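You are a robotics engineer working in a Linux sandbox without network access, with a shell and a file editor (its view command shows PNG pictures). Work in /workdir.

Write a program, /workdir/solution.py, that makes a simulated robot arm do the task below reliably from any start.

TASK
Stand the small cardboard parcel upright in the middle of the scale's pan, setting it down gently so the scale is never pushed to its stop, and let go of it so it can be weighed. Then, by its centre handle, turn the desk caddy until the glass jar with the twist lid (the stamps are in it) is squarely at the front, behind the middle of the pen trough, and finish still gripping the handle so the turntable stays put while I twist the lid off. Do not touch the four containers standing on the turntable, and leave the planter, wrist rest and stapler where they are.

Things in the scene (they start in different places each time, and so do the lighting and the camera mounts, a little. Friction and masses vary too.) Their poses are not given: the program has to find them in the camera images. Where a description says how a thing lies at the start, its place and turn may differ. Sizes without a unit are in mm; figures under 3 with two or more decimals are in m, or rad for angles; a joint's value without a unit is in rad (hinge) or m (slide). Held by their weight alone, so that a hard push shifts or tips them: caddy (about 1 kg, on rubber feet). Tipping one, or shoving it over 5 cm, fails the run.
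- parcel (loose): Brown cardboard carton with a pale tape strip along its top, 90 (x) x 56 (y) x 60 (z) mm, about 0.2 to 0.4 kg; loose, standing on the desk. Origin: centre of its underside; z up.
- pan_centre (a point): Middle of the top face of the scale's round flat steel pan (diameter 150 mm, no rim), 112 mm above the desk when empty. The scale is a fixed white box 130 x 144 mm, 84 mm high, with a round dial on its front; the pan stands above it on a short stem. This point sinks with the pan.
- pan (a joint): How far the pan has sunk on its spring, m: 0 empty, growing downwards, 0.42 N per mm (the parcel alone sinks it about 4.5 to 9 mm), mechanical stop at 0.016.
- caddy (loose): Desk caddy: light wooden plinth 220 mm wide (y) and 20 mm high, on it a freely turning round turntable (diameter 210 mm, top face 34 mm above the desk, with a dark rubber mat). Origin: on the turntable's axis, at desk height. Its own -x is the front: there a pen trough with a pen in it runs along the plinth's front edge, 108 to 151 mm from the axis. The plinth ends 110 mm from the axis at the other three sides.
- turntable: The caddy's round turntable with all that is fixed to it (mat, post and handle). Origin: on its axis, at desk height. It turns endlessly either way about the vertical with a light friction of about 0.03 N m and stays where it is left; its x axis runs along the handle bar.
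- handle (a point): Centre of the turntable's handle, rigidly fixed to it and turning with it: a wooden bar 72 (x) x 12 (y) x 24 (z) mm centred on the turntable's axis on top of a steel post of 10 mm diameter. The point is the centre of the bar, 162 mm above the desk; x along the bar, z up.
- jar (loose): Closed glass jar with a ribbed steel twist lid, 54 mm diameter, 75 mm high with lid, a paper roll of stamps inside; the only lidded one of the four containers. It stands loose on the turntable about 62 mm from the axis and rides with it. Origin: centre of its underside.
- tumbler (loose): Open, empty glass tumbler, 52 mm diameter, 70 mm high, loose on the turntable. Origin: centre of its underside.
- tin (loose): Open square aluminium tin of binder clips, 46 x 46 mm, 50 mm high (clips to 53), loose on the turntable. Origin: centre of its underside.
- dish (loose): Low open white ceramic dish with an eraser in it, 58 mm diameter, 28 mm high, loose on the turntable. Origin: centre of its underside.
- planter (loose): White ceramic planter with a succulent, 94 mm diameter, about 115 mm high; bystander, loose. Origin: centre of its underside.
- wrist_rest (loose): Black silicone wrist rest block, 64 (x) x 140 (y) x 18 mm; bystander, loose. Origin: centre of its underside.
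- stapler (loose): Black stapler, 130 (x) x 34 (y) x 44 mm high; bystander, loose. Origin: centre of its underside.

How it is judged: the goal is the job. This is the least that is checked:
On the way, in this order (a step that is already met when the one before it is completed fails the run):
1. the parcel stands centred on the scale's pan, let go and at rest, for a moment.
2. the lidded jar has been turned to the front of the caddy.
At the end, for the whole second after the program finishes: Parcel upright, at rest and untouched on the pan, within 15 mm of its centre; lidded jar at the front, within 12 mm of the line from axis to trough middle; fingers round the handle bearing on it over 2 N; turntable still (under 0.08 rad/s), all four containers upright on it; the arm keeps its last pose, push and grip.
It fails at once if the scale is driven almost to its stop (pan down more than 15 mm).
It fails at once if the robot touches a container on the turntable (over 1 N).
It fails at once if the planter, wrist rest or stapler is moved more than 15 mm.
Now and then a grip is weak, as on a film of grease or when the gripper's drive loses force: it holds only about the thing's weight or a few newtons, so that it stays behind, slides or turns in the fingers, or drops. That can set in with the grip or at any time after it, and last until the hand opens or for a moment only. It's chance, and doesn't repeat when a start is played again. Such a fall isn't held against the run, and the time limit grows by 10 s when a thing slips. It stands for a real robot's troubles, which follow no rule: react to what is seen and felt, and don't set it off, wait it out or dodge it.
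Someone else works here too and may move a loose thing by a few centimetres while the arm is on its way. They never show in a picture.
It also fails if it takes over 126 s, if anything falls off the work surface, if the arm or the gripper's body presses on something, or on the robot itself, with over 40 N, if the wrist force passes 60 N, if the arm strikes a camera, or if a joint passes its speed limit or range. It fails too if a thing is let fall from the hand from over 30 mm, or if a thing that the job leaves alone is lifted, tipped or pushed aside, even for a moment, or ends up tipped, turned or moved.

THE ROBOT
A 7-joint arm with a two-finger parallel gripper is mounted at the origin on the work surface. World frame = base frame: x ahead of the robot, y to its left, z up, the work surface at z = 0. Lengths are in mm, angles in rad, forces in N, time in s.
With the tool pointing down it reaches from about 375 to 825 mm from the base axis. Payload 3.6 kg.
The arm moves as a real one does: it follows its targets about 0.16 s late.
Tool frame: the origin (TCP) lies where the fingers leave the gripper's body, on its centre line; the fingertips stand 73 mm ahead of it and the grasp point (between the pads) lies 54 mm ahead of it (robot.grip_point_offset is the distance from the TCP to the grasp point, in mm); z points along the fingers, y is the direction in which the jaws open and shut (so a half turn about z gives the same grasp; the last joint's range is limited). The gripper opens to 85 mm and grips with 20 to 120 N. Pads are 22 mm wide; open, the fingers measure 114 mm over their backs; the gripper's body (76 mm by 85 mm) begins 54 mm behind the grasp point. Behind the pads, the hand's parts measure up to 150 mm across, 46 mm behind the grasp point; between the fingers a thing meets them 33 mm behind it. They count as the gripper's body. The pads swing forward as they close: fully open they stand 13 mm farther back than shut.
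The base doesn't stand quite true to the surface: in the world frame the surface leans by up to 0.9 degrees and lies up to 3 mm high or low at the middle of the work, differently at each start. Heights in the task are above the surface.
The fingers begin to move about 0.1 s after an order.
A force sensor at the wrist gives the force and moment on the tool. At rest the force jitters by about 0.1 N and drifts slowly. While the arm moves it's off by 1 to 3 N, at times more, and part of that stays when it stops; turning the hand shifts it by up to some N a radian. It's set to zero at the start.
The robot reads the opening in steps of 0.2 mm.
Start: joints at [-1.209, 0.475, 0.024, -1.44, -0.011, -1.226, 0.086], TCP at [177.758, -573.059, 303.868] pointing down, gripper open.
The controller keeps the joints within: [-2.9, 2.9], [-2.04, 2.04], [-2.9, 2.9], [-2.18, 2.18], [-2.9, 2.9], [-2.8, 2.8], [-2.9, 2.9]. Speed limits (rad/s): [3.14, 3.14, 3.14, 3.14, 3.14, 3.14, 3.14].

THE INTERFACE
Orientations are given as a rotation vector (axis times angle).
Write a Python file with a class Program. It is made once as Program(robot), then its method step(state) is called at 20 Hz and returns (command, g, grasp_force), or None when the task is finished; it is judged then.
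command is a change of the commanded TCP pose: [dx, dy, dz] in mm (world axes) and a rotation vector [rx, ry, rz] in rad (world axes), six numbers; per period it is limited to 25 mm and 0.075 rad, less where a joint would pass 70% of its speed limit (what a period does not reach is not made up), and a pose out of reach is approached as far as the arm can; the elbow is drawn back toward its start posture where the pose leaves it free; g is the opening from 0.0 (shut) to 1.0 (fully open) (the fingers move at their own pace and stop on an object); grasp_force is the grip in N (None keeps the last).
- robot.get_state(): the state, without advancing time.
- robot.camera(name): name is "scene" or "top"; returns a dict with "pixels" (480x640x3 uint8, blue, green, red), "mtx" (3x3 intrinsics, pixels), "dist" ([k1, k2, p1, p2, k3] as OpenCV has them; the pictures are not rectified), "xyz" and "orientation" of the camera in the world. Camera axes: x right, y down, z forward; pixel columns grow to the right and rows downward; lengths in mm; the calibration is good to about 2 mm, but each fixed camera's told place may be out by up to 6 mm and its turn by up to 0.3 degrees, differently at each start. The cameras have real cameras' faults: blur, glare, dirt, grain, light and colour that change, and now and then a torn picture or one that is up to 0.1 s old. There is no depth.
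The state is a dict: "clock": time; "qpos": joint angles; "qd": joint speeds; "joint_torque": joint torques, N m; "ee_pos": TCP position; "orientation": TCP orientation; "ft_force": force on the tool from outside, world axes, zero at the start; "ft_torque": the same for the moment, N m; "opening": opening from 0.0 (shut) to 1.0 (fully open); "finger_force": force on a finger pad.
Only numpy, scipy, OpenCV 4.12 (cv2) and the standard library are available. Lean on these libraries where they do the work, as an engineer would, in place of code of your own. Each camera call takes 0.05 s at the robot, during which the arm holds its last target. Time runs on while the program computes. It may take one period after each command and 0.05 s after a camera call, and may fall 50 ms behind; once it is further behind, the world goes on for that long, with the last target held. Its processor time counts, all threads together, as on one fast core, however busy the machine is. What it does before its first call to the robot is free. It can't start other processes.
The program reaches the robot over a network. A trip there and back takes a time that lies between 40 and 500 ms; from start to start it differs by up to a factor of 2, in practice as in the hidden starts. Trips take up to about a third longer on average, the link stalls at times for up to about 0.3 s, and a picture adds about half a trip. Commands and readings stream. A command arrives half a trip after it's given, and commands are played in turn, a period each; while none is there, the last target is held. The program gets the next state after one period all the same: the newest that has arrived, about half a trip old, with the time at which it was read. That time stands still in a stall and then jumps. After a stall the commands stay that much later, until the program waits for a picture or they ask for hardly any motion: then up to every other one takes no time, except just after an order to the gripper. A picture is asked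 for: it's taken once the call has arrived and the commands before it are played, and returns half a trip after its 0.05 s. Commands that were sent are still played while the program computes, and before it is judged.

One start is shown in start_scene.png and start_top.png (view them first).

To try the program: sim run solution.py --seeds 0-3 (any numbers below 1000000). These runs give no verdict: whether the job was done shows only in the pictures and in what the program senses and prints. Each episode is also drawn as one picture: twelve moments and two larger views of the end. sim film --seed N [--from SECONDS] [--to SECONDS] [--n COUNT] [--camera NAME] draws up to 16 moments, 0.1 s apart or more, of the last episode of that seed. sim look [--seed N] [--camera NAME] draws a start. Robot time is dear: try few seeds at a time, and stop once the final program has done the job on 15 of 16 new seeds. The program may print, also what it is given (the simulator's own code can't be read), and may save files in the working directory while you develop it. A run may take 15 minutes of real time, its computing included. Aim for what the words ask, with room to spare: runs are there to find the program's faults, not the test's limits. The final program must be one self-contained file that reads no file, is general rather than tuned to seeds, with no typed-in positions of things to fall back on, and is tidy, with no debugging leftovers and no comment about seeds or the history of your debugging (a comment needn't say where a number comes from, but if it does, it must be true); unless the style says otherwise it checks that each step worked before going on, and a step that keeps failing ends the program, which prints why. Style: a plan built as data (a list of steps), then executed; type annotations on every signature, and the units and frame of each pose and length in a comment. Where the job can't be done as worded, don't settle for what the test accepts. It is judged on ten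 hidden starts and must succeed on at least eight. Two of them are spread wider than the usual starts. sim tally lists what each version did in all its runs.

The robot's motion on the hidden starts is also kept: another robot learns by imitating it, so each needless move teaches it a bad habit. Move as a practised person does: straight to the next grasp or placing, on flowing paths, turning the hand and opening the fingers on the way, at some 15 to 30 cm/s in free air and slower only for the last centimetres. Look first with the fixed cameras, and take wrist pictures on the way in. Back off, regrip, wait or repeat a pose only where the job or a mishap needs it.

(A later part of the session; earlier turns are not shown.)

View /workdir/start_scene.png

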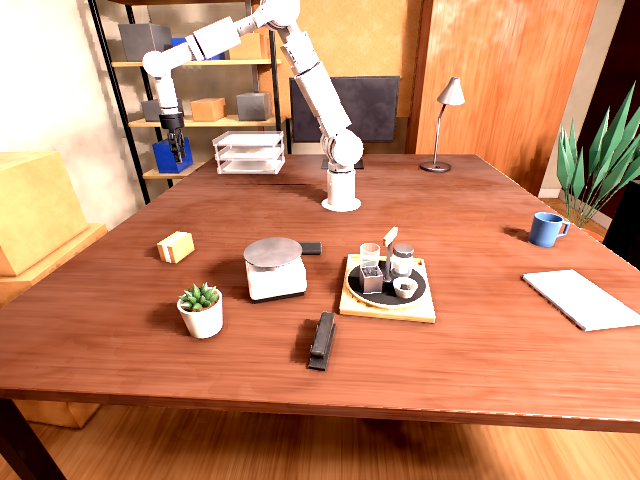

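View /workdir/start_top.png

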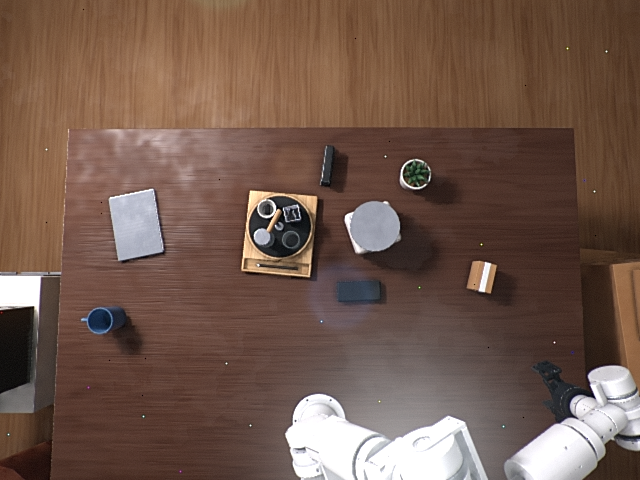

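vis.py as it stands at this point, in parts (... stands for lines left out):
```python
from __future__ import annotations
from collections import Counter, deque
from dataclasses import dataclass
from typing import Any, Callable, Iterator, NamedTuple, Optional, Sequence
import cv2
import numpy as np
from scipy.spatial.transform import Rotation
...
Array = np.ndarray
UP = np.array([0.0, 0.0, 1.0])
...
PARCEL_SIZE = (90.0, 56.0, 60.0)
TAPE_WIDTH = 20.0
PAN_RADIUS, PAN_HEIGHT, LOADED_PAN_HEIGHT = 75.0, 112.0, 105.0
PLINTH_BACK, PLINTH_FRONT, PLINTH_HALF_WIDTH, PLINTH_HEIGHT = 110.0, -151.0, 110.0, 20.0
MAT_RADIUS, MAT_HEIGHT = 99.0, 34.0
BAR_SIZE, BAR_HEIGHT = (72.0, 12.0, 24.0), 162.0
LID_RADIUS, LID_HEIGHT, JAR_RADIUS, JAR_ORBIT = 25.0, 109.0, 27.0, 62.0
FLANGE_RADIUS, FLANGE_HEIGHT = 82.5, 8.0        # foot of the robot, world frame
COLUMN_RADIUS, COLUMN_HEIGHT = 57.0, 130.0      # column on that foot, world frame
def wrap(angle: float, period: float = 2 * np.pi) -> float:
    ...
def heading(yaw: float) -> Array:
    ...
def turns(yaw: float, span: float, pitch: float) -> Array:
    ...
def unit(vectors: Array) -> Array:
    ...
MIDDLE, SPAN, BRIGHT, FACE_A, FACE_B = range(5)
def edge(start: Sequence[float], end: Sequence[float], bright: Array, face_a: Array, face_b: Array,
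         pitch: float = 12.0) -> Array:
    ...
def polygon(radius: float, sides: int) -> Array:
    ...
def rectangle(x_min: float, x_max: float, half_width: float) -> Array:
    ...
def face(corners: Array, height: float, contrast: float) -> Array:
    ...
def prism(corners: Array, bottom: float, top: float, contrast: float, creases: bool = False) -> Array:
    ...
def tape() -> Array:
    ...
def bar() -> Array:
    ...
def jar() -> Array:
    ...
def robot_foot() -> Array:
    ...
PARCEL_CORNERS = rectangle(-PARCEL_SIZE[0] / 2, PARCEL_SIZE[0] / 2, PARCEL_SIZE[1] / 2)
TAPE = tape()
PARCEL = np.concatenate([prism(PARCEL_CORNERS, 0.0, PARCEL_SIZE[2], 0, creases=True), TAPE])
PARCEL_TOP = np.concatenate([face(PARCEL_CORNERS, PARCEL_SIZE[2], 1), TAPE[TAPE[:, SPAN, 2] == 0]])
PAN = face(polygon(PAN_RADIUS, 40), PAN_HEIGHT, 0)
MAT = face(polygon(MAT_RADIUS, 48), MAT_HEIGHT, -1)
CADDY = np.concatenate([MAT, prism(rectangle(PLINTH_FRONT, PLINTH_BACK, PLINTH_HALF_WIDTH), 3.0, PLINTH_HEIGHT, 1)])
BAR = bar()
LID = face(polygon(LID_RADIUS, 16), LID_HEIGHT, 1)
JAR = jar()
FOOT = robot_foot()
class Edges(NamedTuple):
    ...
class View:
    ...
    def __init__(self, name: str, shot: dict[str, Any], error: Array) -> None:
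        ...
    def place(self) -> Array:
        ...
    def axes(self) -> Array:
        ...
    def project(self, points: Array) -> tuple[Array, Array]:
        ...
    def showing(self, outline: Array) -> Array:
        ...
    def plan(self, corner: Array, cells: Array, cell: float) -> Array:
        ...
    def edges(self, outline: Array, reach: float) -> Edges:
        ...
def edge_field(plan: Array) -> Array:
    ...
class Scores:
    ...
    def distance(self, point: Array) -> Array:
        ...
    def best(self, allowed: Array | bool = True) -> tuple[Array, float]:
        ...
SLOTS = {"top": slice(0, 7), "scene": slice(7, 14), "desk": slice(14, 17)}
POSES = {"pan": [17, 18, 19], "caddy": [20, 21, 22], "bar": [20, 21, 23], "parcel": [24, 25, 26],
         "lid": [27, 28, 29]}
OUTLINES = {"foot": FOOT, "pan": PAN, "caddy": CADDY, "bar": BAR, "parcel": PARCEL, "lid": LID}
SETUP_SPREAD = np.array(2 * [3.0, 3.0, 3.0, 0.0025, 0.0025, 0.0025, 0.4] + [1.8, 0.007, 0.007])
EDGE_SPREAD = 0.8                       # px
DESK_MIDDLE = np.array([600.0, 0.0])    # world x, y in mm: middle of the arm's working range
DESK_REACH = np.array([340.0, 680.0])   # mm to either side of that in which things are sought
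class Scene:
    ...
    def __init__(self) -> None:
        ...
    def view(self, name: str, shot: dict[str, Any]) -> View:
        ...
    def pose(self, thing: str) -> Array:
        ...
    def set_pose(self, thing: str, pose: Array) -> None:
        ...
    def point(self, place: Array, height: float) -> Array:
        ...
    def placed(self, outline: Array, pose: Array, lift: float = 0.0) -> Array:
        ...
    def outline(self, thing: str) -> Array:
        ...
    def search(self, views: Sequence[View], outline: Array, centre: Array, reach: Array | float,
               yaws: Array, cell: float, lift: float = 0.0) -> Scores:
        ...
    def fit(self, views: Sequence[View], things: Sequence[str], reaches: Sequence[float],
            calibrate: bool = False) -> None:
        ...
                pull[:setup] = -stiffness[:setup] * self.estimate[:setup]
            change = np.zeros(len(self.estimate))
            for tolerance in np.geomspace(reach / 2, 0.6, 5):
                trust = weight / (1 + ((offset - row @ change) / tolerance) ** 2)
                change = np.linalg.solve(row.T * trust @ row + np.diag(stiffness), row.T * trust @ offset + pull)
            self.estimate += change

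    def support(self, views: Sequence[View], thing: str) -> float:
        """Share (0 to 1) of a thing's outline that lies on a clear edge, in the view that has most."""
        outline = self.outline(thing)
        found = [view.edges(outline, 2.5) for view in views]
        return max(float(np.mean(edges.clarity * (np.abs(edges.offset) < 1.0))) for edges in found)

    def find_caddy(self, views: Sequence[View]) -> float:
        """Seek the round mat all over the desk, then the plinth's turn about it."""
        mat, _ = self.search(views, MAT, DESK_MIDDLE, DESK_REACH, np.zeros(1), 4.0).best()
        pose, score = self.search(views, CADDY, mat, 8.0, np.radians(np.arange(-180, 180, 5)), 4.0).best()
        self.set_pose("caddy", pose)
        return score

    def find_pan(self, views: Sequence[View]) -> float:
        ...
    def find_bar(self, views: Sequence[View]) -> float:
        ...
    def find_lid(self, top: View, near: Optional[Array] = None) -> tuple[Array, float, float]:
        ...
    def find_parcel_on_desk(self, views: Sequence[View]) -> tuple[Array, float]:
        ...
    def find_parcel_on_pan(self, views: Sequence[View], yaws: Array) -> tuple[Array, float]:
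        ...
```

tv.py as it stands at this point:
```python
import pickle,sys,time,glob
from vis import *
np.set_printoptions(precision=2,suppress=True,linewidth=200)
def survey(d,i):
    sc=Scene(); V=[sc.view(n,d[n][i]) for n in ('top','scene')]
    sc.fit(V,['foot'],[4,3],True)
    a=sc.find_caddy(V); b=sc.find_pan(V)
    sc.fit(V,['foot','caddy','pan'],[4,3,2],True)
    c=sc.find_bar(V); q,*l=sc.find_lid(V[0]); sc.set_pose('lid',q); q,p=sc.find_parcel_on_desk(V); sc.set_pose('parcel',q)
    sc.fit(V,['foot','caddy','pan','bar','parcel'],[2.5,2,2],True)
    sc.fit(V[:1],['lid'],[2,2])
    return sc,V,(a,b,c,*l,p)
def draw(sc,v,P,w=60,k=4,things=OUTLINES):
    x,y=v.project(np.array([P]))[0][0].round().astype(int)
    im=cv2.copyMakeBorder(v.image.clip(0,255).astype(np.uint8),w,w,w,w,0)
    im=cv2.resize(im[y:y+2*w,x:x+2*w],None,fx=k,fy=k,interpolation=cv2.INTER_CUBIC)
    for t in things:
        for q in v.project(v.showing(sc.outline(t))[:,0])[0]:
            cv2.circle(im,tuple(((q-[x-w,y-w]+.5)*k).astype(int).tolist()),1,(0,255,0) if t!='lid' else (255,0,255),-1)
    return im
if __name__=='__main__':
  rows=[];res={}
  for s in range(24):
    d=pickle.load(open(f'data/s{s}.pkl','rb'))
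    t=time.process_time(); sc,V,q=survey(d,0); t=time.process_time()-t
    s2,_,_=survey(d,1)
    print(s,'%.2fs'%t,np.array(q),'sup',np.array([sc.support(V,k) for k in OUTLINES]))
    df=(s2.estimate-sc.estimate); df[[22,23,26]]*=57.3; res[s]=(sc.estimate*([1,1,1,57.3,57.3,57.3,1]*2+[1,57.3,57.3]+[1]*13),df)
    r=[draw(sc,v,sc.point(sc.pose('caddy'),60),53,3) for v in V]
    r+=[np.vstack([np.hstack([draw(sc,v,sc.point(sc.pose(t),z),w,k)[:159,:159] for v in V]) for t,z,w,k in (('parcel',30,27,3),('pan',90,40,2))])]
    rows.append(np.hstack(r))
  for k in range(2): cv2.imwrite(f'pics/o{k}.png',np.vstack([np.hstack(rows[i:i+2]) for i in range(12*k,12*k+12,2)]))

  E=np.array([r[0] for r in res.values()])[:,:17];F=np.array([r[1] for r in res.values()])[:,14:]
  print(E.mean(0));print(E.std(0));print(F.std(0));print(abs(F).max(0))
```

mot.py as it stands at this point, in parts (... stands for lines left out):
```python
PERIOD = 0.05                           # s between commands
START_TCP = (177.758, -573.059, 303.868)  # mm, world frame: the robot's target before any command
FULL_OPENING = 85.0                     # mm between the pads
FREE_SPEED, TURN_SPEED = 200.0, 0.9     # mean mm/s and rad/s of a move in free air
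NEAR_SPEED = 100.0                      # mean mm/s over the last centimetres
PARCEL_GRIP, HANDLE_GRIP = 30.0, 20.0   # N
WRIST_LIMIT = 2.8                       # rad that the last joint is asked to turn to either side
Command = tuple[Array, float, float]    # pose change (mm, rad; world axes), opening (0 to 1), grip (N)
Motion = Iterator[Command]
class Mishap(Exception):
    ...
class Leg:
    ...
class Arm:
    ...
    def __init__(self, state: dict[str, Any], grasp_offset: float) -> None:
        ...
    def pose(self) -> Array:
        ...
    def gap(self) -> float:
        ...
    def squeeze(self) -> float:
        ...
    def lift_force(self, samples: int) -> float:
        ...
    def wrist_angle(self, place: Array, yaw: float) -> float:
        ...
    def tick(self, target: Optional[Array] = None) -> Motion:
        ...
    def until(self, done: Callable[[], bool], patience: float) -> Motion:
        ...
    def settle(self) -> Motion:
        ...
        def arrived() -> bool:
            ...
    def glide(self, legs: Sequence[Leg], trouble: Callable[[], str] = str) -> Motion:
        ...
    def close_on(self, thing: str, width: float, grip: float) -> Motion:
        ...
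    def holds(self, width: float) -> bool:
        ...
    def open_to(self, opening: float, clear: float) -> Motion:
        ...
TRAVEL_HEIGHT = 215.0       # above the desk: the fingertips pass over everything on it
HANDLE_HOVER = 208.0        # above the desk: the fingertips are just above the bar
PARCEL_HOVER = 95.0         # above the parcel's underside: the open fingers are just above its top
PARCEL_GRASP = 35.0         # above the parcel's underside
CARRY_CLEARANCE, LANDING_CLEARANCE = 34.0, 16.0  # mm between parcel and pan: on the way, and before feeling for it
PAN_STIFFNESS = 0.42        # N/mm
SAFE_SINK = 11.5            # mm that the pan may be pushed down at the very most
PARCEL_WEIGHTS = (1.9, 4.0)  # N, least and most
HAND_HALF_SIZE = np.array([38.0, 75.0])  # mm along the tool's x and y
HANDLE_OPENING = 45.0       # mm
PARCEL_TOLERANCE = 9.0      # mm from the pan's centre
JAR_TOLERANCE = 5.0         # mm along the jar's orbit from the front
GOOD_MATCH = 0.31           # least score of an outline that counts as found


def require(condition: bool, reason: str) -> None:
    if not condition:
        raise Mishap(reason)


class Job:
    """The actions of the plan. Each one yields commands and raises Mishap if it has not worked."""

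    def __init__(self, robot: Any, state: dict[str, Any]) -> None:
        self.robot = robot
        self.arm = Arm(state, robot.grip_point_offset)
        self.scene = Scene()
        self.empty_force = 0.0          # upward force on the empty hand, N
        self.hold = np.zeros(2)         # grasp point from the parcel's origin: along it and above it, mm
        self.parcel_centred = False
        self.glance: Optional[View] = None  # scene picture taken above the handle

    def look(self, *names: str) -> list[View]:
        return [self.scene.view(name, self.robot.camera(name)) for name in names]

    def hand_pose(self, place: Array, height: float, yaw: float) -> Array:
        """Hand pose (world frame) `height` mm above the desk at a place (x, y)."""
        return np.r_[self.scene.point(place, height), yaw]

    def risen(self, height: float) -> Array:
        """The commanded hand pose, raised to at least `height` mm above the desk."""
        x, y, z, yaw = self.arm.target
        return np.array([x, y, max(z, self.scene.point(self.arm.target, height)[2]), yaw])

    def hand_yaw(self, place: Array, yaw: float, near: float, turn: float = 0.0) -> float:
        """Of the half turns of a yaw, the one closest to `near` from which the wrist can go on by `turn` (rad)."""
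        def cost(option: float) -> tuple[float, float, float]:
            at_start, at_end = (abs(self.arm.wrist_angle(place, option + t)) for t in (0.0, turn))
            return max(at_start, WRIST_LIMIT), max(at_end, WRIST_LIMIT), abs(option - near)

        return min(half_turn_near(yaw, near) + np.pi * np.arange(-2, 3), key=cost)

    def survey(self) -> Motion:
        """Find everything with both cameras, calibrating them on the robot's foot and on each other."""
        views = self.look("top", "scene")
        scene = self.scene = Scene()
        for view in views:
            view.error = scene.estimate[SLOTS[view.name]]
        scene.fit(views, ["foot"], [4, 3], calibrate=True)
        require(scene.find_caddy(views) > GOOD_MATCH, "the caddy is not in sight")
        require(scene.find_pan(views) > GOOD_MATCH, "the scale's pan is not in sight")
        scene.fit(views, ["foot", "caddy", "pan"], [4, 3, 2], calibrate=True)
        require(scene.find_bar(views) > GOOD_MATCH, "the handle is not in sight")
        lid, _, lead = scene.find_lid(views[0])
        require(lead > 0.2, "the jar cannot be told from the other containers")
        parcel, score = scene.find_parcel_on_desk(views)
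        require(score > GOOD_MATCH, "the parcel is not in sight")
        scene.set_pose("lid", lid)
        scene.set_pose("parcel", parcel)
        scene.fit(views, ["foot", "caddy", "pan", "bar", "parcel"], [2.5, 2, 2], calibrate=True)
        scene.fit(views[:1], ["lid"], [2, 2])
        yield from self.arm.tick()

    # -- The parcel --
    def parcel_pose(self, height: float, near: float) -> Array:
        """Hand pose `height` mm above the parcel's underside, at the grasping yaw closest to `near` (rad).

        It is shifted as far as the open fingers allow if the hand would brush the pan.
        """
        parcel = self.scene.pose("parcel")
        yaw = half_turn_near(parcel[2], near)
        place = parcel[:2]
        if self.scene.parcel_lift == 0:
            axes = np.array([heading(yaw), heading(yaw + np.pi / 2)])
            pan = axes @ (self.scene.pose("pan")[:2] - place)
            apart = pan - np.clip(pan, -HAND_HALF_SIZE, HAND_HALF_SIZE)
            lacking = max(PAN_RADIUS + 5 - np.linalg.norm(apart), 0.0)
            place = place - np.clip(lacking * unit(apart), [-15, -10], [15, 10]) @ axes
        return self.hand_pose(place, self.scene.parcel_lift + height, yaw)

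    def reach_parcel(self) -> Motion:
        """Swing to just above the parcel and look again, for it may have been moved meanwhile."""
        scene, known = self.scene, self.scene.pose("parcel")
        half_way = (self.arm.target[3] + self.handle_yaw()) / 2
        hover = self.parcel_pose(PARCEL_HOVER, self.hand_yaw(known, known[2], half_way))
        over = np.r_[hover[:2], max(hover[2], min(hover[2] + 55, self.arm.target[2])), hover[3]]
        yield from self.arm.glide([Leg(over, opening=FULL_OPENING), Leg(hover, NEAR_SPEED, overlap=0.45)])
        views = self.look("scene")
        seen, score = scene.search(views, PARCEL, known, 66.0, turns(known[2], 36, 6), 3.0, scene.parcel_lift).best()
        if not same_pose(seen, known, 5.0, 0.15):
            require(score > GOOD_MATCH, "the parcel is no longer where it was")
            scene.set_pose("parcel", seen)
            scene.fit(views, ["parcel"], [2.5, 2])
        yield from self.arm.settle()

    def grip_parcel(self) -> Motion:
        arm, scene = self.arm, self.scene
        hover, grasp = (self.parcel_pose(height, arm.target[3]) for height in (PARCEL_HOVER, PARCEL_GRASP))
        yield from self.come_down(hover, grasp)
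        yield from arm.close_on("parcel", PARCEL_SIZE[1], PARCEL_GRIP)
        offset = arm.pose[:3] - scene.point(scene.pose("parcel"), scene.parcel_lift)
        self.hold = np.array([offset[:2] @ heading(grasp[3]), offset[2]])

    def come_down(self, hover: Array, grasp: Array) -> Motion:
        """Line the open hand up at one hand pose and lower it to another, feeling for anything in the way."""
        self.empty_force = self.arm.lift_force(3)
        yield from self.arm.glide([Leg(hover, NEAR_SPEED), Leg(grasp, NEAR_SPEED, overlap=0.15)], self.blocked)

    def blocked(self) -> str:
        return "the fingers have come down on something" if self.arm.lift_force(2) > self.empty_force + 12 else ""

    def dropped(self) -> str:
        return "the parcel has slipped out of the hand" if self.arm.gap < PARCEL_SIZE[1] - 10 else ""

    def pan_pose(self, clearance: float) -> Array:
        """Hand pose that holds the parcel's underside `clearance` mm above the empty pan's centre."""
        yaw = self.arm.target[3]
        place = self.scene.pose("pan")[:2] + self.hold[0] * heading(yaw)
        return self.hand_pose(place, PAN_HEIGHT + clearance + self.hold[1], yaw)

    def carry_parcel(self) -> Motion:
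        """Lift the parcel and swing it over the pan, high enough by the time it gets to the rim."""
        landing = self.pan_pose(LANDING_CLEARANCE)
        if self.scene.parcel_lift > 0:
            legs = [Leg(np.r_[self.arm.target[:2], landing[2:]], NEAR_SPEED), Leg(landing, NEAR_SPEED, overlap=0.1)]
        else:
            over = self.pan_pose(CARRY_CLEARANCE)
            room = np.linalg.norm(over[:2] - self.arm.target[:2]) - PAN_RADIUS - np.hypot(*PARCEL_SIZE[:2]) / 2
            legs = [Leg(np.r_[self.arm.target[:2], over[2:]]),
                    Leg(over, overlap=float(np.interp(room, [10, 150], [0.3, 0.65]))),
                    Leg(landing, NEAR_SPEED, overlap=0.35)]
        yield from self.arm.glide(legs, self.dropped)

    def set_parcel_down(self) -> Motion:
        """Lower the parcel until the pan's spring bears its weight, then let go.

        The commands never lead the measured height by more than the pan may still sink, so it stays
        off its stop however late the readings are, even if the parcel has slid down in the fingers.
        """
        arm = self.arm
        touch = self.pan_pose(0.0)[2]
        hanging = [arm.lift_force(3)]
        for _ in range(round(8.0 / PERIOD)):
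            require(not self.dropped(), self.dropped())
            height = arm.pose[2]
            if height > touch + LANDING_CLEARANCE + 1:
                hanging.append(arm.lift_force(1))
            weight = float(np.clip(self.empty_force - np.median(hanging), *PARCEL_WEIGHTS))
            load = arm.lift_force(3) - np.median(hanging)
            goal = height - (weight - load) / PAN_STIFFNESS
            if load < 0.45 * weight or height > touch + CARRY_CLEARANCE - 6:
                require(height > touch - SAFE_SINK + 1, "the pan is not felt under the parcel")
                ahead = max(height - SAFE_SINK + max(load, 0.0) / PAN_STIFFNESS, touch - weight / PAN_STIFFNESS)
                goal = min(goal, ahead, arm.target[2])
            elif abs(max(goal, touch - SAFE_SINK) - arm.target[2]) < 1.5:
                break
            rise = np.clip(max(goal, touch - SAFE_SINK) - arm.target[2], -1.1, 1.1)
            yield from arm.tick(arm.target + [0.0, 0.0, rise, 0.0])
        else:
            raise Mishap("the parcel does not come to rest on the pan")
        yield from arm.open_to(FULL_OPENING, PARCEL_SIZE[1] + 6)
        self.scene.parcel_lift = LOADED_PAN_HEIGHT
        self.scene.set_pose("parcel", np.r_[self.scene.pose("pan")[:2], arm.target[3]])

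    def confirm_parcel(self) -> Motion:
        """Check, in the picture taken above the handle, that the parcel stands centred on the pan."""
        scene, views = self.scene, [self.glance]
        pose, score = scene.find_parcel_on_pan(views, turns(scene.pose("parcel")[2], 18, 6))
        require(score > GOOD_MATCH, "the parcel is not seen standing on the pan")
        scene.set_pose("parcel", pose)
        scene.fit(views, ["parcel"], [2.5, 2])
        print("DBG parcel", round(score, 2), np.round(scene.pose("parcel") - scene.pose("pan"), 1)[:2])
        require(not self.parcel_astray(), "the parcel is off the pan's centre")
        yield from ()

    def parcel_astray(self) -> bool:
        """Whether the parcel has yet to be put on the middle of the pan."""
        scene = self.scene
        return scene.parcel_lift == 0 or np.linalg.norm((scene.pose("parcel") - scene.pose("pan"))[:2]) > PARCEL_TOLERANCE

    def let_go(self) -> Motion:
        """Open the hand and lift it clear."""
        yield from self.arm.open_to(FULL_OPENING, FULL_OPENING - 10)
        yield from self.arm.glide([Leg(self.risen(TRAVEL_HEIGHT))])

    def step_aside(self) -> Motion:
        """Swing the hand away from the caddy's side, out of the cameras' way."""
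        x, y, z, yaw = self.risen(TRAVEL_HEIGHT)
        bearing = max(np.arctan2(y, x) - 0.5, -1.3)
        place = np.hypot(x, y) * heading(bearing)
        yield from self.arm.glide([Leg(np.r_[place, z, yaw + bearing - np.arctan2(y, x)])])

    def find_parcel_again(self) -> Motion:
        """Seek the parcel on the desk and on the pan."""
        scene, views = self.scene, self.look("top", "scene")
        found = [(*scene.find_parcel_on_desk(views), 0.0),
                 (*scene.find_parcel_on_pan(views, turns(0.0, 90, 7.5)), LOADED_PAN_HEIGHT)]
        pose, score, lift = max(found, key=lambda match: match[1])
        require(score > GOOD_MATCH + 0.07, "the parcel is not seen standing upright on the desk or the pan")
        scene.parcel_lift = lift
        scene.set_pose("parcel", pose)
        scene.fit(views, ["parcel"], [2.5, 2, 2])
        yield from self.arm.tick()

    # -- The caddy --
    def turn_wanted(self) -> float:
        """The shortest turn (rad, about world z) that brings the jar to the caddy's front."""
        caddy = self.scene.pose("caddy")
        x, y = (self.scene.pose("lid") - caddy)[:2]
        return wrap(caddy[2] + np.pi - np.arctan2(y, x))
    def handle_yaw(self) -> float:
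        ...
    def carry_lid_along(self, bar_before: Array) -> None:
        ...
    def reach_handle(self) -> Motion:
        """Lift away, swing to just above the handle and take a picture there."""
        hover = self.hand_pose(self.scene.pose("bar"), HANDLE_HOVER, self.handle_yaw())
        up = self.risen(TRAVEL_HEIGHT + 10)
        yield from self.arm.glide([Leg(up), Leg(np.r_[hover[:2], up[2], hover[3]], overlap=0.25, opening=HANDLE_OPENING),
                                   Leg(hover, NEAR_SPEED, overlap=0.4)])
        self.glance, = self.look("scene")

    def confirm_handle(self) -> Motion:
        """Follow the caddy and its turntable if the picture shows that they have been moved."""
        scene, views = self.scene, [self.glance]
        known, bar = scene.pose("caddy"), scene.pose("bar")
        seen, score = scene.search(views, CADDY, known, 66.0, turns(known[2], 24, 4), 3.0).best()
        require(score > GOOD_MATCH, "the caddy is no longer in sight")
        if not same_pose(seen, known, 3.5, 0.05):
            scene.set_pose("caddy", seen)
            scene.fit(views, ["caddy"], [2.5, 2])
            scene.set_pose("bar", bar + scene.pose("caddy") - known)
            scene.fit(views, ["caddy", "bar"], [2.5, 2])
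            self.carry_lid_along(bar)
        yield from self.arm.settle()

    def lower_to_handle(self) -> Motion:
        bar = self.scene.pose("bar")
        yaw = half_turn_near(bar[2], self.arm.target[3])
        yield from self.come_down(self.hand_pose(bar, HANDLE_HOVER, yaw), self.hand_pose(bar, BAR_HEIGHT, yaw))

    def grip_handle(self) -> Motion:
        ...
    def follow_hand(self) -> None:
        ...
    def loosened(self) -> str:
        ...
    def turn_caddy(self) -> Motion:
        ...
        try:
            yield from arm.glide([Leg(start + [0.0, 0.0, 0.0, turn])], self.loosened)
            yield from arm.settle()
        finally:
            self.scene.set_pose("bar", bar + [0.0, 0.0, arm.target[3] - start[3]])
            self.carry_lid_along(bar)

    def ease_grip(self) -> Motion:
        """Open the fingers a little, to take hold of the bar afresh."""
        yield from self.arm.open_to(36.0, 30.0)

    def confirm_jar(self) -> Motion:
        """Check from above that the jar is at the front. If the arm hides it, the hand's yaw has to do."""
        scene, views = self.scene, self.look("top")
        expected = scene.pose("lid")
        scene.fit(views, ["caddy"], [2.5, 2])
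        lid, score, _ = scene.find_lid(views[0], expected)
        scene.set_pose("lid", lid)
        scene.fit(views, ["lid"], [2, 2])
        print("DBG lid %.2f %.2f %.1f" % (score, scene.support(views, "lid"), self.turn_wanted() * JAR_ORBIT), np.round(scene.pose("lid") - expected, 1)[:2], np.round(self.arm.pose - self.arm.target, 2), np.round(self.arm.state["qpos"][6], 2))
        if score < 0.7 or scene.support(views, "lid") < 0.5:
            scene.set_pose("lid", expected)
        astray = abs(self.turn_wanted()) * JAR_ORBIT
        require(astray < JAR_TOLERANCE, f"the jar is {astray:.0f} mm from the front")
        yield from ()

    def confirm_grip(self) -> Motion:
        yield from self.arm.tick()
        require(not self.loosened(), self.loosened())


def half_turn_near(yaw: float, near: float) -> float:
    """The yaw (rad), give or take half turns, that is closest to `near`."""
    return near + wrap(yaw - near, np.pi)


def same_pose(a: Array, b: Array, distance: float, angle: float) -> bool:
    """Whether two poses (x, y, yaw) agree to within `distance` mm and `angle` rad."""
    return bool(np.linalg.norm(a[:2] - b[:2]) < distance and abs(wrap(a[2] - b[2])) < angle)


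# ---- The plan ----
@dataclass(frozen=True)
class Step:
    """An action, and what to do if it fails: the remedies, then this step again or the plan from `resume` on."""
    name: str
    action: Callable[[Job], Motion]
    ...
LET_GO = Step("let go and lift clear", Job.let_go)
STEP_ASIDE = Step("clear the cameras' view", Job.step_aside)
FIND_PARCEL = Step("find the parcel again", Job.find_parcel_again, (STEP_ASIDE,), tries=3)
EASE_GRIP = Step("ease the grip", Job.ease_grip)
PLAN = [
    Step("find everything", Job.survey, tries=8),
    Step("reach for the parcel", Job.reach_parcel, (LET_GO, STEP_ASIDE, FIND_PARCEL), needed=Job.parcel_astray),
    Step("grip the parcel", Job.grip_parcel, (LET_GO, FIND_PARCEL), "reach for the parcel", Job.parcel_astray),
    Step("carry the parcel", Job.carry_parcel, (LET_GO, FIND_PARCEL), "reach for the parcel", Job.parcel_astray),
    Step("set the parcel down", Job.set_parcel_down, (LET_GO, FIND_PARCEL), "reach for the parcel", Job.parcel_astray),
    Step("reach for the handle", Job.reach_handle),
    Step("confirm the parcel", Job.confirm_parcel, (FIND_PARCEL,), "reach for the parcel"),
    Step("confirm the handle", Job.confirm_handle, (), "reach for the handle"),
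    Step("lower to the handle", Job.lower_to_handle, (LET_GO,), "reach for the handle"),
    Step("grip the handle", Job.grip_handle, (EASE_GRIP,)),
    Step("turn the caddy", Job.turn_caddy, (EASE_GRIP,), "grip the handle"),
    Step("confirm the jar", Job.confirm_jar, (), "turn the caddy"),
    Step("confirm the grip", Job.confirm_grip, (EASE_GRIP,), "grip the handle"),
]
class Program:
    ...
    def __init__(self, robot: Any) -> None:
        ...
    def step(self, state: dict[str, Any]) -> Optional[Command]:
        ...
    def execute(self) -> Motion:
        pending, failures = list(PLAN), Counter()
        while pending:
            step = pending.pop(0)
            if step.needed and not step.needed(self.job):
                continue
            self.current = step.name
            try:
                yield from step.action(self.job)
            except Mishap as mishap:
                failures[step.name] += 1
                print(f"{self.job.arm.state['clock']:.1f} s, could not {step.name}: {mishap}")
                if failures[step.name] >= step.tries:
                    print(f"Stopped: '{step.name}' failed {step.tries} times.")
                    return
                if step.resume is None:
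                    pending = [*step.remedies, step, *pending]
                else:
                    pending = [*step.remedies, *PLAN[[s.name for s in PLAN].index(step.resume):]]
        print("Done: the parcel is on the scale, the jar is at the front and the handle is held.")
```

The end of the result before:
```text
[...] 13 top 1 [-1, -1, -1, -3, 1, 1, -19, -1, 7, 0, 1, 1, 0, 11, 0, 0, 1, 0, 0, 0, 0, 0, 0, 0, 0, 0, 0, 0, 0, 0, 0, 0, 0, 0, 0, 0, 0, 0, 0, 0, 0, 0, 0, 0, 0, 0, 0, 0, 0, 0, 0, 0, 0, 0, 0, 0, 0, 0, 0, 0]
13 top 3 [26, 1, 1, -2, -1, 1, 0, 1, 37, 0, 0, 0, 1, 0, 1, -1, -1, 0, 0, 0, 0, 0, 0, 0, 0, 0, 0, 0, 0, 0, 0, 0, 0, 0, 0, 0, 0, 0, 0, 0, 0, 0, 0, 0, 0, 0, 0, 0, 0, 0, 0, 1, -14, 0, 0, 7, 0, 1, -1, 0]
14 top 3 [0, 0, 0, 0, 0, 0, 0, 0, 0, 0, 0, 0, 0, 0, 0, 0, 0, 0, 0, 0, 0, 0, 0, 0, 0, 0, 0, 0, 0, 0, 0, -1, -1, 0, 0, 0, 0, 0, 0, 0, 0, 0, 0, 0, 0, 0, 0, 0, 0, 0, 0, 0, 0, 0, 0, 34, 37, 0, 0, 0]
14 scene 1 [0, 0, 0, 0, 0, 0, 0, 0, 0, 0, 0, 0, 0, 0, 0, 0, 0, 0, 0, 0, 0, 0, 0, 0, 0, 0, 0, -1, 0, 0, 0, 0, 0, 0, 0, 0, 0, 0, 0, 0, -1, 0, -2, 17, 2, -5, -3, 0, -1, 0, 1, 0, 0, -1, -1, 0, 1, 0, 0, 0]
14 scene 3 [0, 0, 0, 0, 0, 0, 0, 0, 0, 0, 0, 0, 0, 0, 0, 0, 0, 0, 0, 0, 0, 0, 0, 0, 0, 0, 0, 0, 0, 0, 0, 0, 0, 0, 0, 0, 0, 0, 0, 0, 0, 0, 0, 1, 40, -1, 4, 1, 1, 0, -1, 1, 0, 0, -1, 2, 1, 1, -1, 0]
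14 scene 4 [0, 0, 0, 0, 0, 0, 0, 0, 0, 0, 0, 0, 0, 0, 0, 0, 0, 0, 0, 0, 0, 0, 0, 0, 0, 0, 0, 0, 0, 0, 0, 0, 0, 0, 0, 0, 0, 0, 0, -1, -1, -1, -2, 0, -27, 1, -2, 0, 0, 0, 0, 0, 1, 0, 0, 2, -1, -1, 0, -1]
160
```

```bash
cd /workdir; cat > tear2.py <<'E'
from tv import *
ims=[]
for s in (1,6):
    d=pickle.load(open(f'data/s{s}.pkl','rb'));P=pickle.load(open(f'data/r{s}.pkl','rb'))['pics']
    ims.append(np.hstack([cv2.resize(c['pixels'][200:330,190:340],None,fx=4,fy=4,interpolation=cv2.INTER_CUBIC) for c in d['top'][:2]+[P[0][1]]]))
# largest row-wise jump in the difference between successive frames
out=[]
for s in range(24):
    d=pickle.load(open(f'data/s{s}.pkl','rb'))
    for n in ('top','scene'):
        a,b=(cv2.GaussianBlur(c['pixels'].astype(np.float32).mean(2),(0,0),1) for c in d[n][:2]);e=a-b;e-=cv2.blur(e,(25,25));r=np.sqrt((e**2).mean(1));out.append((round(float(r.max()/np.median(r)),1),s,n,int(r.argmax())))
print(sorted(out)[-8:])
cv2.imwrite('pics/z.png',np.vstack(ims))
E
python3 tear2.py
```

View /workdir/pics/z.png

```text
[(4.9, 11, 'top', 59), (5.1, 4, 'top', 434), (5.1, 17, 'top', 463), (5.8, 1, 'scene', 44), (9.3, 20, 'scene', 53), (10.1, 19, 'top', 462), (12.2, 11, 'scene', 29), (16.1, 22, 'scene', 41)]
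```

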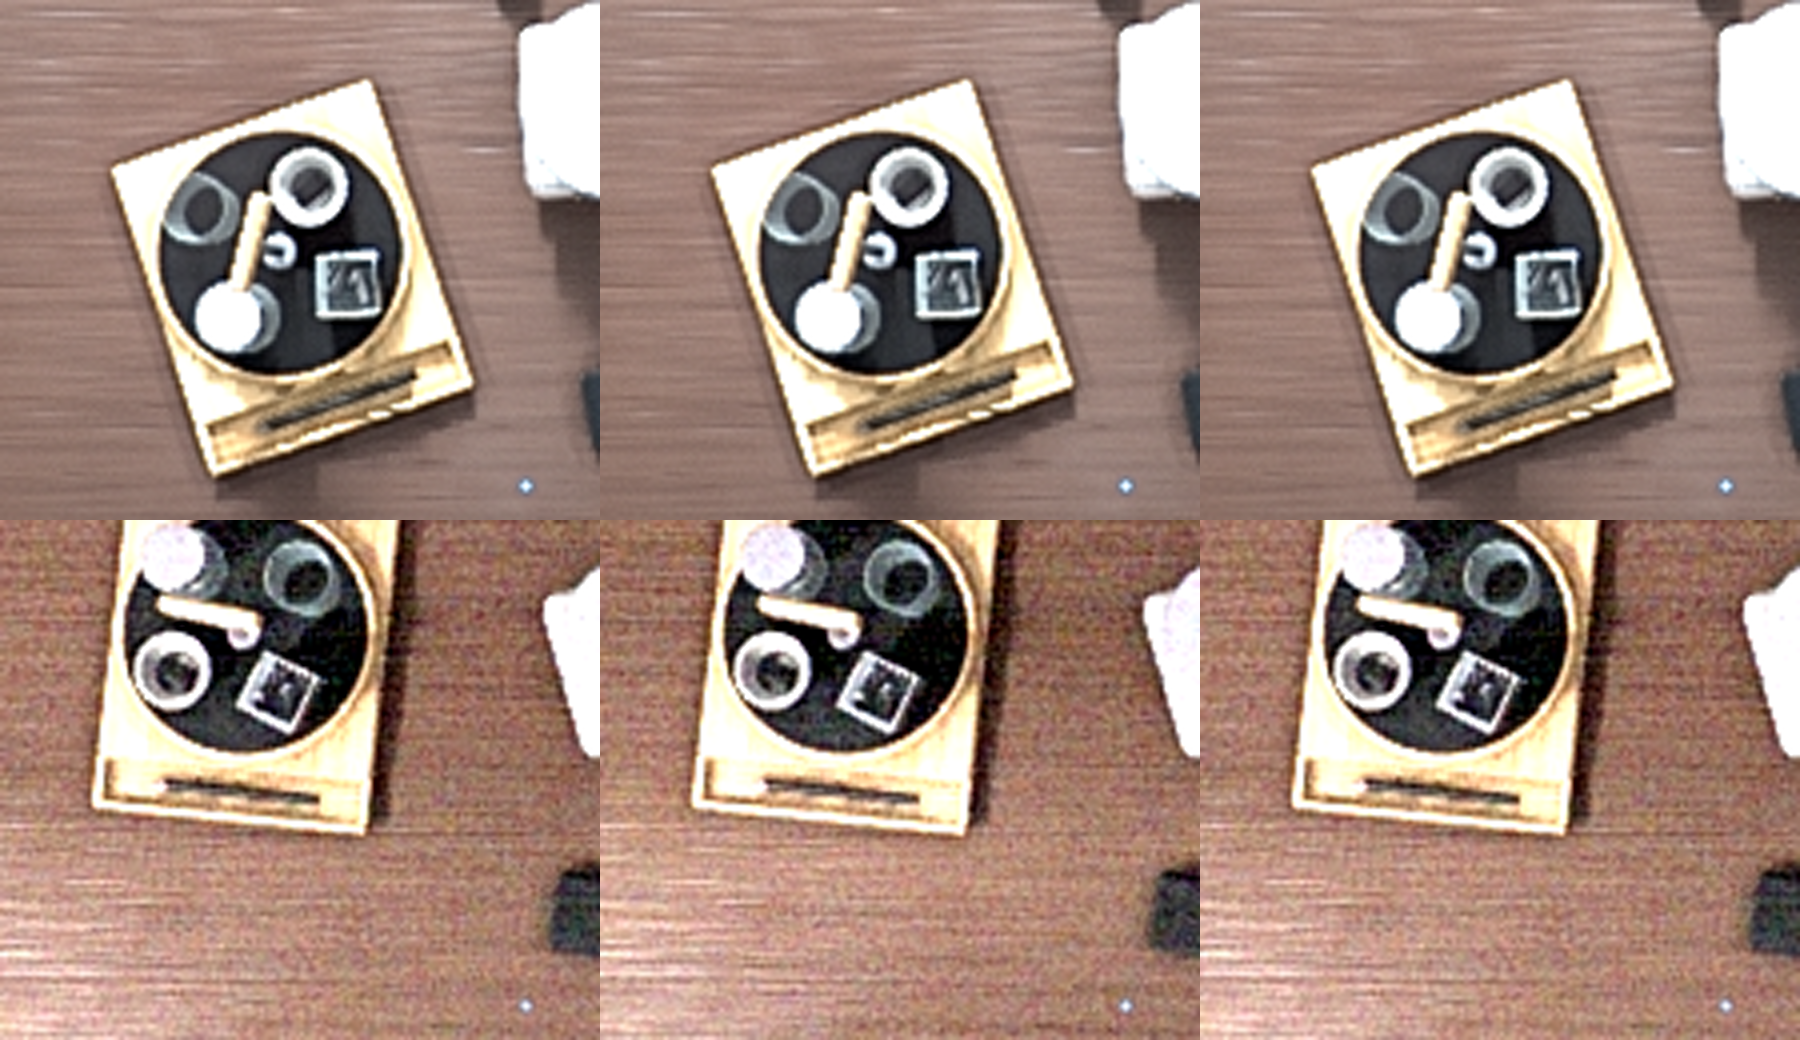

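```bash
cd /workdir; python3 - <<'E'
s=open('vis.py').read()
def rep(a,b):
    global s
    assert s.count(a)==1,a
    s=s.replace(a,b)
def between(a,b,new):
    global s
    i=s.index(a);j=s.index(b,i);s=s[:i]+new+s[j:]
between("    def support(","    def find_caddy",'''    def support(self, view: View, thing: str) -> float:
        """Share (0 to 1) of a thing's outline that lies on a clear edge."""
        edges = view.edges(self.outline(thing), 2.5)
        return float(np.mean(edges.clarity * (np.abs(edges.offset) < 1.0)))

''')
open('vis.py','w').write(s)
s=open('mot.py').read()
between("    def survey","        scene.fit(views, [\"foot\"]",'''    def survey(self) -> None:
        """Find everything with both cameras, calibrating them on the robot's foot and on each other."""
        scene = self.scene = Scene()
        views = self.look("top", "scene")
''')
rep('''        scene.fit(views[:1], ["lid"], [2, 2])
        yield from self.arm.tick()
''','''        scene.fit(views[:1], ["lid"], [2, 2])
        if min(scene.support(view, thing) for view in views for thing in ("foot", "caddy", "pan", "parcel")) < 0.33:
            self.doubt("the pictures do not agree throughout; one may be torn")

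    def doubt(self, reason: str) -> None:
        """Fail the first time for this reason; if it comes up again, it lies in the view, not in the scene."""
        if reason not in self.doubts:
            self.doubts.add(reason)
            raise Mishap(reason)
''')
rep("        self.parcel_centred = False\n","        self.doubts: set[str] = set()\n")
rep("HAND_HALF_SIZE = np.array([38.0, 75.0])  # mm along the tool's x and y","HAND_HALF_SIZES = np.array([[38.0, 43.0], [22.0, 75.0]])  # mm along tool x and y: the body, the open knuckles")
between("            apart = pan - np.clip","        return self.hand_pose(place, self.scene.parcel_lift",'''            apart = min(pan - np.clip(pan, -HAND_HALF_SIZES, HAND_HALF_SIZES), key=np.linalg.norm)
            lacking = max(PAN_RADIUS + 6 - np.linalg.norm(apart), 0.0)
            shift = np.clip(lacking * unit(apart), [-15, -10], [15, 10])
            require(lacking - shift @ unit(apart) < 9, "there is no room for the hand between parcel and scale")
            place = place - shift @ axes
''')
rep('''        if not same_pose(seen, known, 5.0, 0.15):
            require(score > GOOD_MATCH, "the parcel is no longer where it was")
            scene.set_pose("parcel", seen)
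            scene.fit(views, ["parcel"], [2.5, 2])
''','''        if not same_pose(seen, known, 5.0, 0.15):
            if score > CLEAR_MATCH:
                self.place_parcel(views, seen, scene.parcel_lift)
            else:
                self.doubt("the parcel is not seen where it was")
        print("DBG reach %.2f" % score, np.round(scene.pose("parcel") - known, 1))
''')
rep('''    def grip_parcel(''','''    def place_parcel(self, views: Sequence[View], pose: Array, lift: float) -> None:
        """Note the parcel at a rough pose (x, y, yaw), `lift` mm above the desk, and refine that."""
        self.scene.parcel_lift = lift
        self.scene.set_pose("parcel", pose)
        self.scene.fit(views, ["parcel"], [2.5, 2])

    def grip_parcel(''')
rep("GOOD_MATCH = 0.31           # least score of an outline that counts as found","FAINT_MATCH, GOOD_MATCH, CLEAR_MATCH = 0.22, 0.31, 0.40  # least scores of an outline")
rep('''        self.empty_force = self.arm.lift_force(3)
        yield from self.arm.glide([Leg(hover, NEAR_SPEED), Leg(grasp, NEAR_SPEED, overlap=0.15)], self.blocked)
''','''        yield from self.arm.glide([Leg(hover, NEAR_SPEED), Leg(grasp, NEAR_SPEED, overlap=0.15)], self.blocked)
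        self.empty_force = self.arm.lift_force(12)
''')
rep('''        touch = self.pan_pose(0.0)[2]
        hanging = [arm.lift_force(3)]
''','''        landing, touch = arm.target, self.pan_pose(0.0)[2]
        yield from arm.until(lambda: bool(self.dropped()) or (np.linalg.norm((arm.pose - landing)[:2]) < 30
                                                              and arm.pose[2] > landing[2] - 3), 3.0)
        hanging = [arm.lift_force(8)]
''')
rep("if height > touch + LANDING_CLEARANCE + 1:","if height > landing[2] - 2:")
between("    def confirm_parcel","    def parcel_astray",'''    def confirm_parcel(self) -> None:
        """Check, in the picture taken above the handle, that the parcel stands centred on the pan."""
        scene, views = self.scene, [self.glance]
        pose, score = scene.find_parcel_on_pan(views, turns(scene.pose("parcel")[2], 18, 6))
        self.place_parcel(views, pose, LOADED_PAN_HEIGHT)
        print("DBG parcel", round(score, 2), np.round(scene.pose("parcel") - scene.pose("pan"), 1)[:2])
        require(score > FAINT_MATCH and not self.parcel_astray(), "it is not seen on the middle of the pan")

''')
between("    def step_aside","    # -- The caddy",'''    def step_aside(self) -> Motion:
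        """Swing the hand back to where it started, out of the cameras' way."""
        x, y, z, yaw = self.risen(TRAVEL_HEIGHT)
        swing = np.arctan2(START_TCP[1], START_TCP[0]) - np.arctan2(y, x)
        yield from self.arm.glide([Leg(np.array([*START_TCP[:2], z, yaw + swing]))])

    def seek_parcel(self, cameras: Sequence[str], least_score: float) -> None:
        """Seek the parcel on the desk and on the pan; on the middle of the pan a faint match will do."""
        scene, views = self.scene, self.look(*cameras)
        found = [(*scene.find_parcel_on_desk(views), 0.0),
                 (*scene.find_parcel_on_pan(views, turns(0.0, 90, 7.5)), LOADED_PAN_HEIGHT)]
        pose, score, lift = max(found, key=lambda match: match[1])
        print("DBG seek", found)
        self.place_parcel(views, pose, lift)
        require(score > (least_score if self.parcel_astray() else FAINT_MATCH),
                "it is not seen standing upright on the desk or on the pan")

''')
between("    def confirm_handle","    def lower_to_handle",'''    def confirm_caddy(self) -> Motion:
        """Follow the caddy if the picture taken above the handle shows that it has been moved."""
        scene, views = self.scene, [self.glance]
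        known, bar = scene.pose("caddy"), scene.pose("bar")
        seen, score = scene.search(views, CADDY, known, 66.0, turns(known[2], 24, 4), 3.0).best()
        if not same_pose(seen, known, 5.0, 0.08):
            require(score > GOOD_MATCH, "the caddy is not seen where it was")
            scene.set_pose("caddy", seen)
            scene.fit(views, ["caddy"], [2.5, 2])
            scene.set_pose("bar", bar + scene.pose("caddy") - known)
            self.carry_lid_along(bar)
        yield from self.arm.settle()

''')
between("    def ease_grip","def half_turn_near",'''    def ease_grip(self) -> Motion:
        """Open the fingers a little, to take hold of the bar afresh."""
        opening = min(self.arm.gap + 28, FULL_OPENING)
        yield from self.arm.open_to(opening, opening - 8)

    def confirm_turn(self) -> None:
        astray = abs(self.turn_wanted()) * JAR_ORBIT
        require(astray < JAR_TOLERANCE, f"the jar is {astray:.0f} mm from the front")

    def confirm_jar(self) -> None:
        """Check from above that the jar is at the front; unless the whole lid shows, trust the hand's yaw."""
        scene, (top,) = self.scene, self.look("top")
        expected, bar = scene.pose("lid"), scene.pose("bar")
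        scene.fit([top], ["caddy"], [2.5, 2])
        self.carry_lid_along(bar)
        expected = scene.pose("lid")
        lid, score, _ = scene.find_lid(top, expected)
        scene.set_pose("lid", lid)
        scene.fit([top], ["lid"], [2, 2])
        print("DBG lid %.2f %.2f %.1f" % (score, scene.support(top, "lid"), self.turn_wanted() * JAR_ORBIT), "shift", np.round(scene.pose("bar") - bar, 1)[:2], np.round(self.arm.state["qpos"][6], 2))
        if score < 0.85 or scene.support(top, "lid") < 0.8:
            scene.set_pose("lid", expected)
        self.confirm_turn()

    def confirm_grip(self) -> Motion:
        yield from self.arm.tick()
        require(not self.loosened(), self.loosened())


''')
rep('expected, bar = scene.pose("lid"), scene.pose("bar")','bar = scene.pose("bar")')
rep("overlap=0.25, opening=HANDLE_OPENING","overlap=0.33, opening=HANDLE_OPENING")
rep("action: Callable[[Job], Motion]","action: Callable[[Job], Optional[Motion]]")
rep("yield from step.action(self.job)","yield from step.action(self.job) or ()")
between("LET_GO =","class Program",'''FROM_PARCEL, FROM_HANDLE, FROM_GRIP = "reach for the parcel", "reach for the handle", "grip the handle"

LET_GO = Step("let go and lift clear", Job.let_go)
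EASE_GRIP = Step("ease the grip", Job.ease_grip)
STEP_ASIDE = Step("clear the cameras' view", Job.step_aside)
FIND_PARCEL = Step("find the parcel", lambda job: job.seek_parcel(("top", "scene"), GOOD_MATCH + 0.04), (STEP_ASIDE,))
SPOT_PARCEL = Step("spot the parcel past the arm", lambda job: job.seek_parcel(("scene",), CLEAR_MATCH),
                   (STEP_ASIDE, FIND_PARCEL), FROM_PARCEL)

PLAN = [
    Step("find everything", Job.survey, tries=8),
    Step(FROM_PARCEL, Job.reach_parcel, (LET_GO, STEP_ASIDE, FIND_PARCEL), needed=Job.parcel_astray),
    Step("grip the parcel", Job.grip_parcel, (LET_GO, SPOT_PARCEL), FROM_PARCEL, Job.parcel_astray),
    Step("carry the parcel", Job.carry_parcel, (LET_GO, SPOT_PARCEL), FROM_PARCEL, Job.parcel_astray),
    Step("set the parcel down", Job.set_parcel_down, (LET_GO, SPOT_PARCEL), FROM_PARCEL, Job.parcel_astray),
    Step(FROM_HANDLE, Job.reach_handle),
    Step("confirm the parcel", Job.confirm_parcel, (FIND_PARCEL,), FROM_PARCEL),
    Step("confirm the caddy", Job.confirm_caddy, (), FROM_HANDLE),
    Step("lower to the handle", Job.lower_to_handle, (LET_GO,), FROM_HANDLE),
    Step(FROM_GRIP, Job.grip_handle, (EASE_GRIP,)),
    Step("turn the caddy", Job.turn_caddy, (EASE_GRIP,), FROM_GRIP),
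    Step("finish the turn within the wrist's range", Job.confirm_turn, (LET_GO,), FROM_HANDLE),
    Step("confirm the jar", Job.confirm_jar, (), "turn the caddy"),
    Step("confirm the grip", Job.confirm_grip, (EASE_GRIP,), FROM_GRIP),
]


''')
open('mot.py','w').write(s)
E
sed -i 's/sc.support(V,k)/max(sc.support(v,k) for v in V)/' tv.py
cat > t3.py <<'E'
from tv import *
for s in range(24):
    d=pickle.load(open(f'data/s{s}.pkl','rb')); sc,V,_=survey(d,0)
    q,a=sc.find_parcel_on_desk(V[1:]); o='%d minsup %.2f scene-only %.2f err %.0f'%(s,min(sc.support(v,k) for v in V for k in('foot','caddy','pan','parcel')),a,np.linalg.norm((q-sc.pose('parcel'))[:2]))
    if 4<=s<16:
        D=pickle.load(open(f'data/r{s}.pkl','rb'));P=D['pics'];p0=sc.pose('parcel')
        v=sc.view(*P[2][:2]);q,a=sc.find_parcel_on_desk([v]);o+=' | hover %.2f err %.0f'%(a,np.linalg.norm((q-p0)[:2]))
        v=sc.view(*P[3][:2]);t=sc.view(*P[-1][:2]);o+=' | on pan: desk %.2f/%.2f pan %.2f/%.2f'%(sc.find_parcel_on_desk([v])[1],sc.find_parcel_on_desk([t,v])[1],sc.find_parcel_on_pan([v],turns(0,90,7.5))[1],sc.find_parcel_on_pan([t,v],turns(0,90,7.5))[1])
        sc.fit([t],['caddy'],[2.5,2]);c=sc.pose('caddy');e=c[:2]-62*heading(c[2]);l,a,_=sc.find_lid(t,e);sc.set_pose('lid',l);sc.fit([t],['lid'],[2,2])
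        o+=' | lid %.2f sup %.2f lat %.1f'%(a,sc.support(t,'lid'),(sc.pose('lid')-c)[:2]@heading(c[2]+np.pi/2))
    print(o)
for s,t in ((8,3.4),(9,3.5),(13,3.5)):
    D=pickle.load(open(f'data/r{s}.pkl','rb'));p=survey({'top':[D['pics'][0][1]],'scene':[D['pics'][1][1]]},0)[0].pose('parcel')
    print([(round(l[0]['clock'],2),np.round(l[0]['ee_pos']-np.r_[p[:2],0])) for l in D['st'] if abs(l[0]['clock']-t)<.25][::2], D['pics'][2][2]['clock'])
E
OMP_NUM_THREADS=1 python3 t3.py
```

```text
0 minsup 0.53 scene-only 0.43 err 1
1 minsup 0.56 scene-only 0.52 err 2
2 minsup 0.57 scene-only 0.50 err 3
3 minsup 0.54 scene-only 0.40 err 1
4 minsup 0.58 scene-only 0.58 err 0 | hover 0.57 err 1 | on pan: desk 0.40/0.23 pan 0.57/0.49 | lid 1.27 sup 0.99 lat 1.7
5 minsup 0.38 scene-only 0.50 err 1 | hover 0.49 err 1 | on pan: desk 0.32/0.24 pan 0.54/0.47 | lid 1.28 sup 0.98 lat 1.0
6 minsup 0.50 scene-only 0.60 err 2 | hover 0.62 err 2 | on pan: desk 0.35/0.16 pan 0.58/0.53 | lid 1.23 sup 0.99 lat 1.0
7 minsup 0.57 scene-only 0.62 err 3 | hover 0.60 err 3 | on pan: desk 0.46/0.30 pan 0.62/0.57 | lid 0.56 sup 0.74 lat 2.1
8 minsup 0.50 scene-only 0.27 err 287 | hover 0.45 err 18 | on pan: desk 0.29/0.17 pan 0.47/0.48 | lid 1.11 sup 0.81 lat 1.8
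9 minsup 0.48 scene-only 0.56 err 3 | hover 0.52 err 20 | on pan: desk 0.35/0.17 pan 0.57/0.37 | lid 1.21 sup 0.95 lat 2.7
10 minsup 0.61 scene-only 0.53 err 2 | hover 0.45 err 1 | on pan: desk 0.37/0.18 pan 0.61/0.54 | lid 1.28 sup 0.99 lat -0.9
11 minsup 0.00 scene-only 0.58 err 2 | hover 0.58 err 2 | on pan: desk 0.46/0.21 pan 0.56/0.28 | lid 1.01 sup 0.36 lat 1.0
12 minsup 0.46 scene-only 0.33 err 403 | hover 0.47 err 2 | on pan: desk 0.33/0.22 pan 0.31/0.36 | lid 0.41 sup 0.65 lat -0.1
13 minsup 0.62 scene-only 0.50 err 1 | hover 0.33 err 591 | on pan: desk 0.26/0.19 pan 0.53/0.54 | lid 1.22 sup 0.98 lat 0.3
14 minsup 0.60 scene-only 0.53 err 2 | hover 0.50 err 2 | on pan: desk 0.33/0.17 pan 0.48/0.52 | lid 1.31 sup 0.99 lat 3.0
15 minsup 0.54 scene-only 0.56 err 2 | hover 0.56 err 2 | on pan: desk 0.37/0.25 pan 0.60/0.56 | lid 1.35 sup 0.99 lat 2.2
16 minsup 0.55 scene-only 0.62 err 1
17 minsup 0.59 scene-only 0.53 err 1
18 minsup 0.42 scene-only 0.58 err 3
19 minsup 0.53 scene-only 0.41 err 5
20 minsup 0.56 scene-only 0.61 err 1
21 minsup 0.53 scene-only 0.58 err 1
22 minsup 0.52 scene-only 0.52 err 1
23 minsup 0.57 scene-only 0.57 err 3
[(3.19, array([-144.,  -61.,  249.])), (3.29, array([-118.,  -48.,  240.])), (3.38, array([-97., -39., 233.])), (3.48, array([-71., -27., 226.]))] 4.2
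[(3.29, array([-120.,  -97.,  251.])), (3.39, array([-97., -79., 242.])), (3.5, array([-73., -60., 234.])), (3.58, array([-57., -47., 229.])), (3.68, array([-40., -32., 222.]))] 4.3667
[(3.28, array([-239., -118.,  278.])), (3.39, array([-212., -104.,  271.])), (3.48, array([-188.,  -93.,  263.])), (3.59, array([-159.,  -78.,  254.])), (3.69, array([-133.,  -64.,  245.]))] 4.725
```

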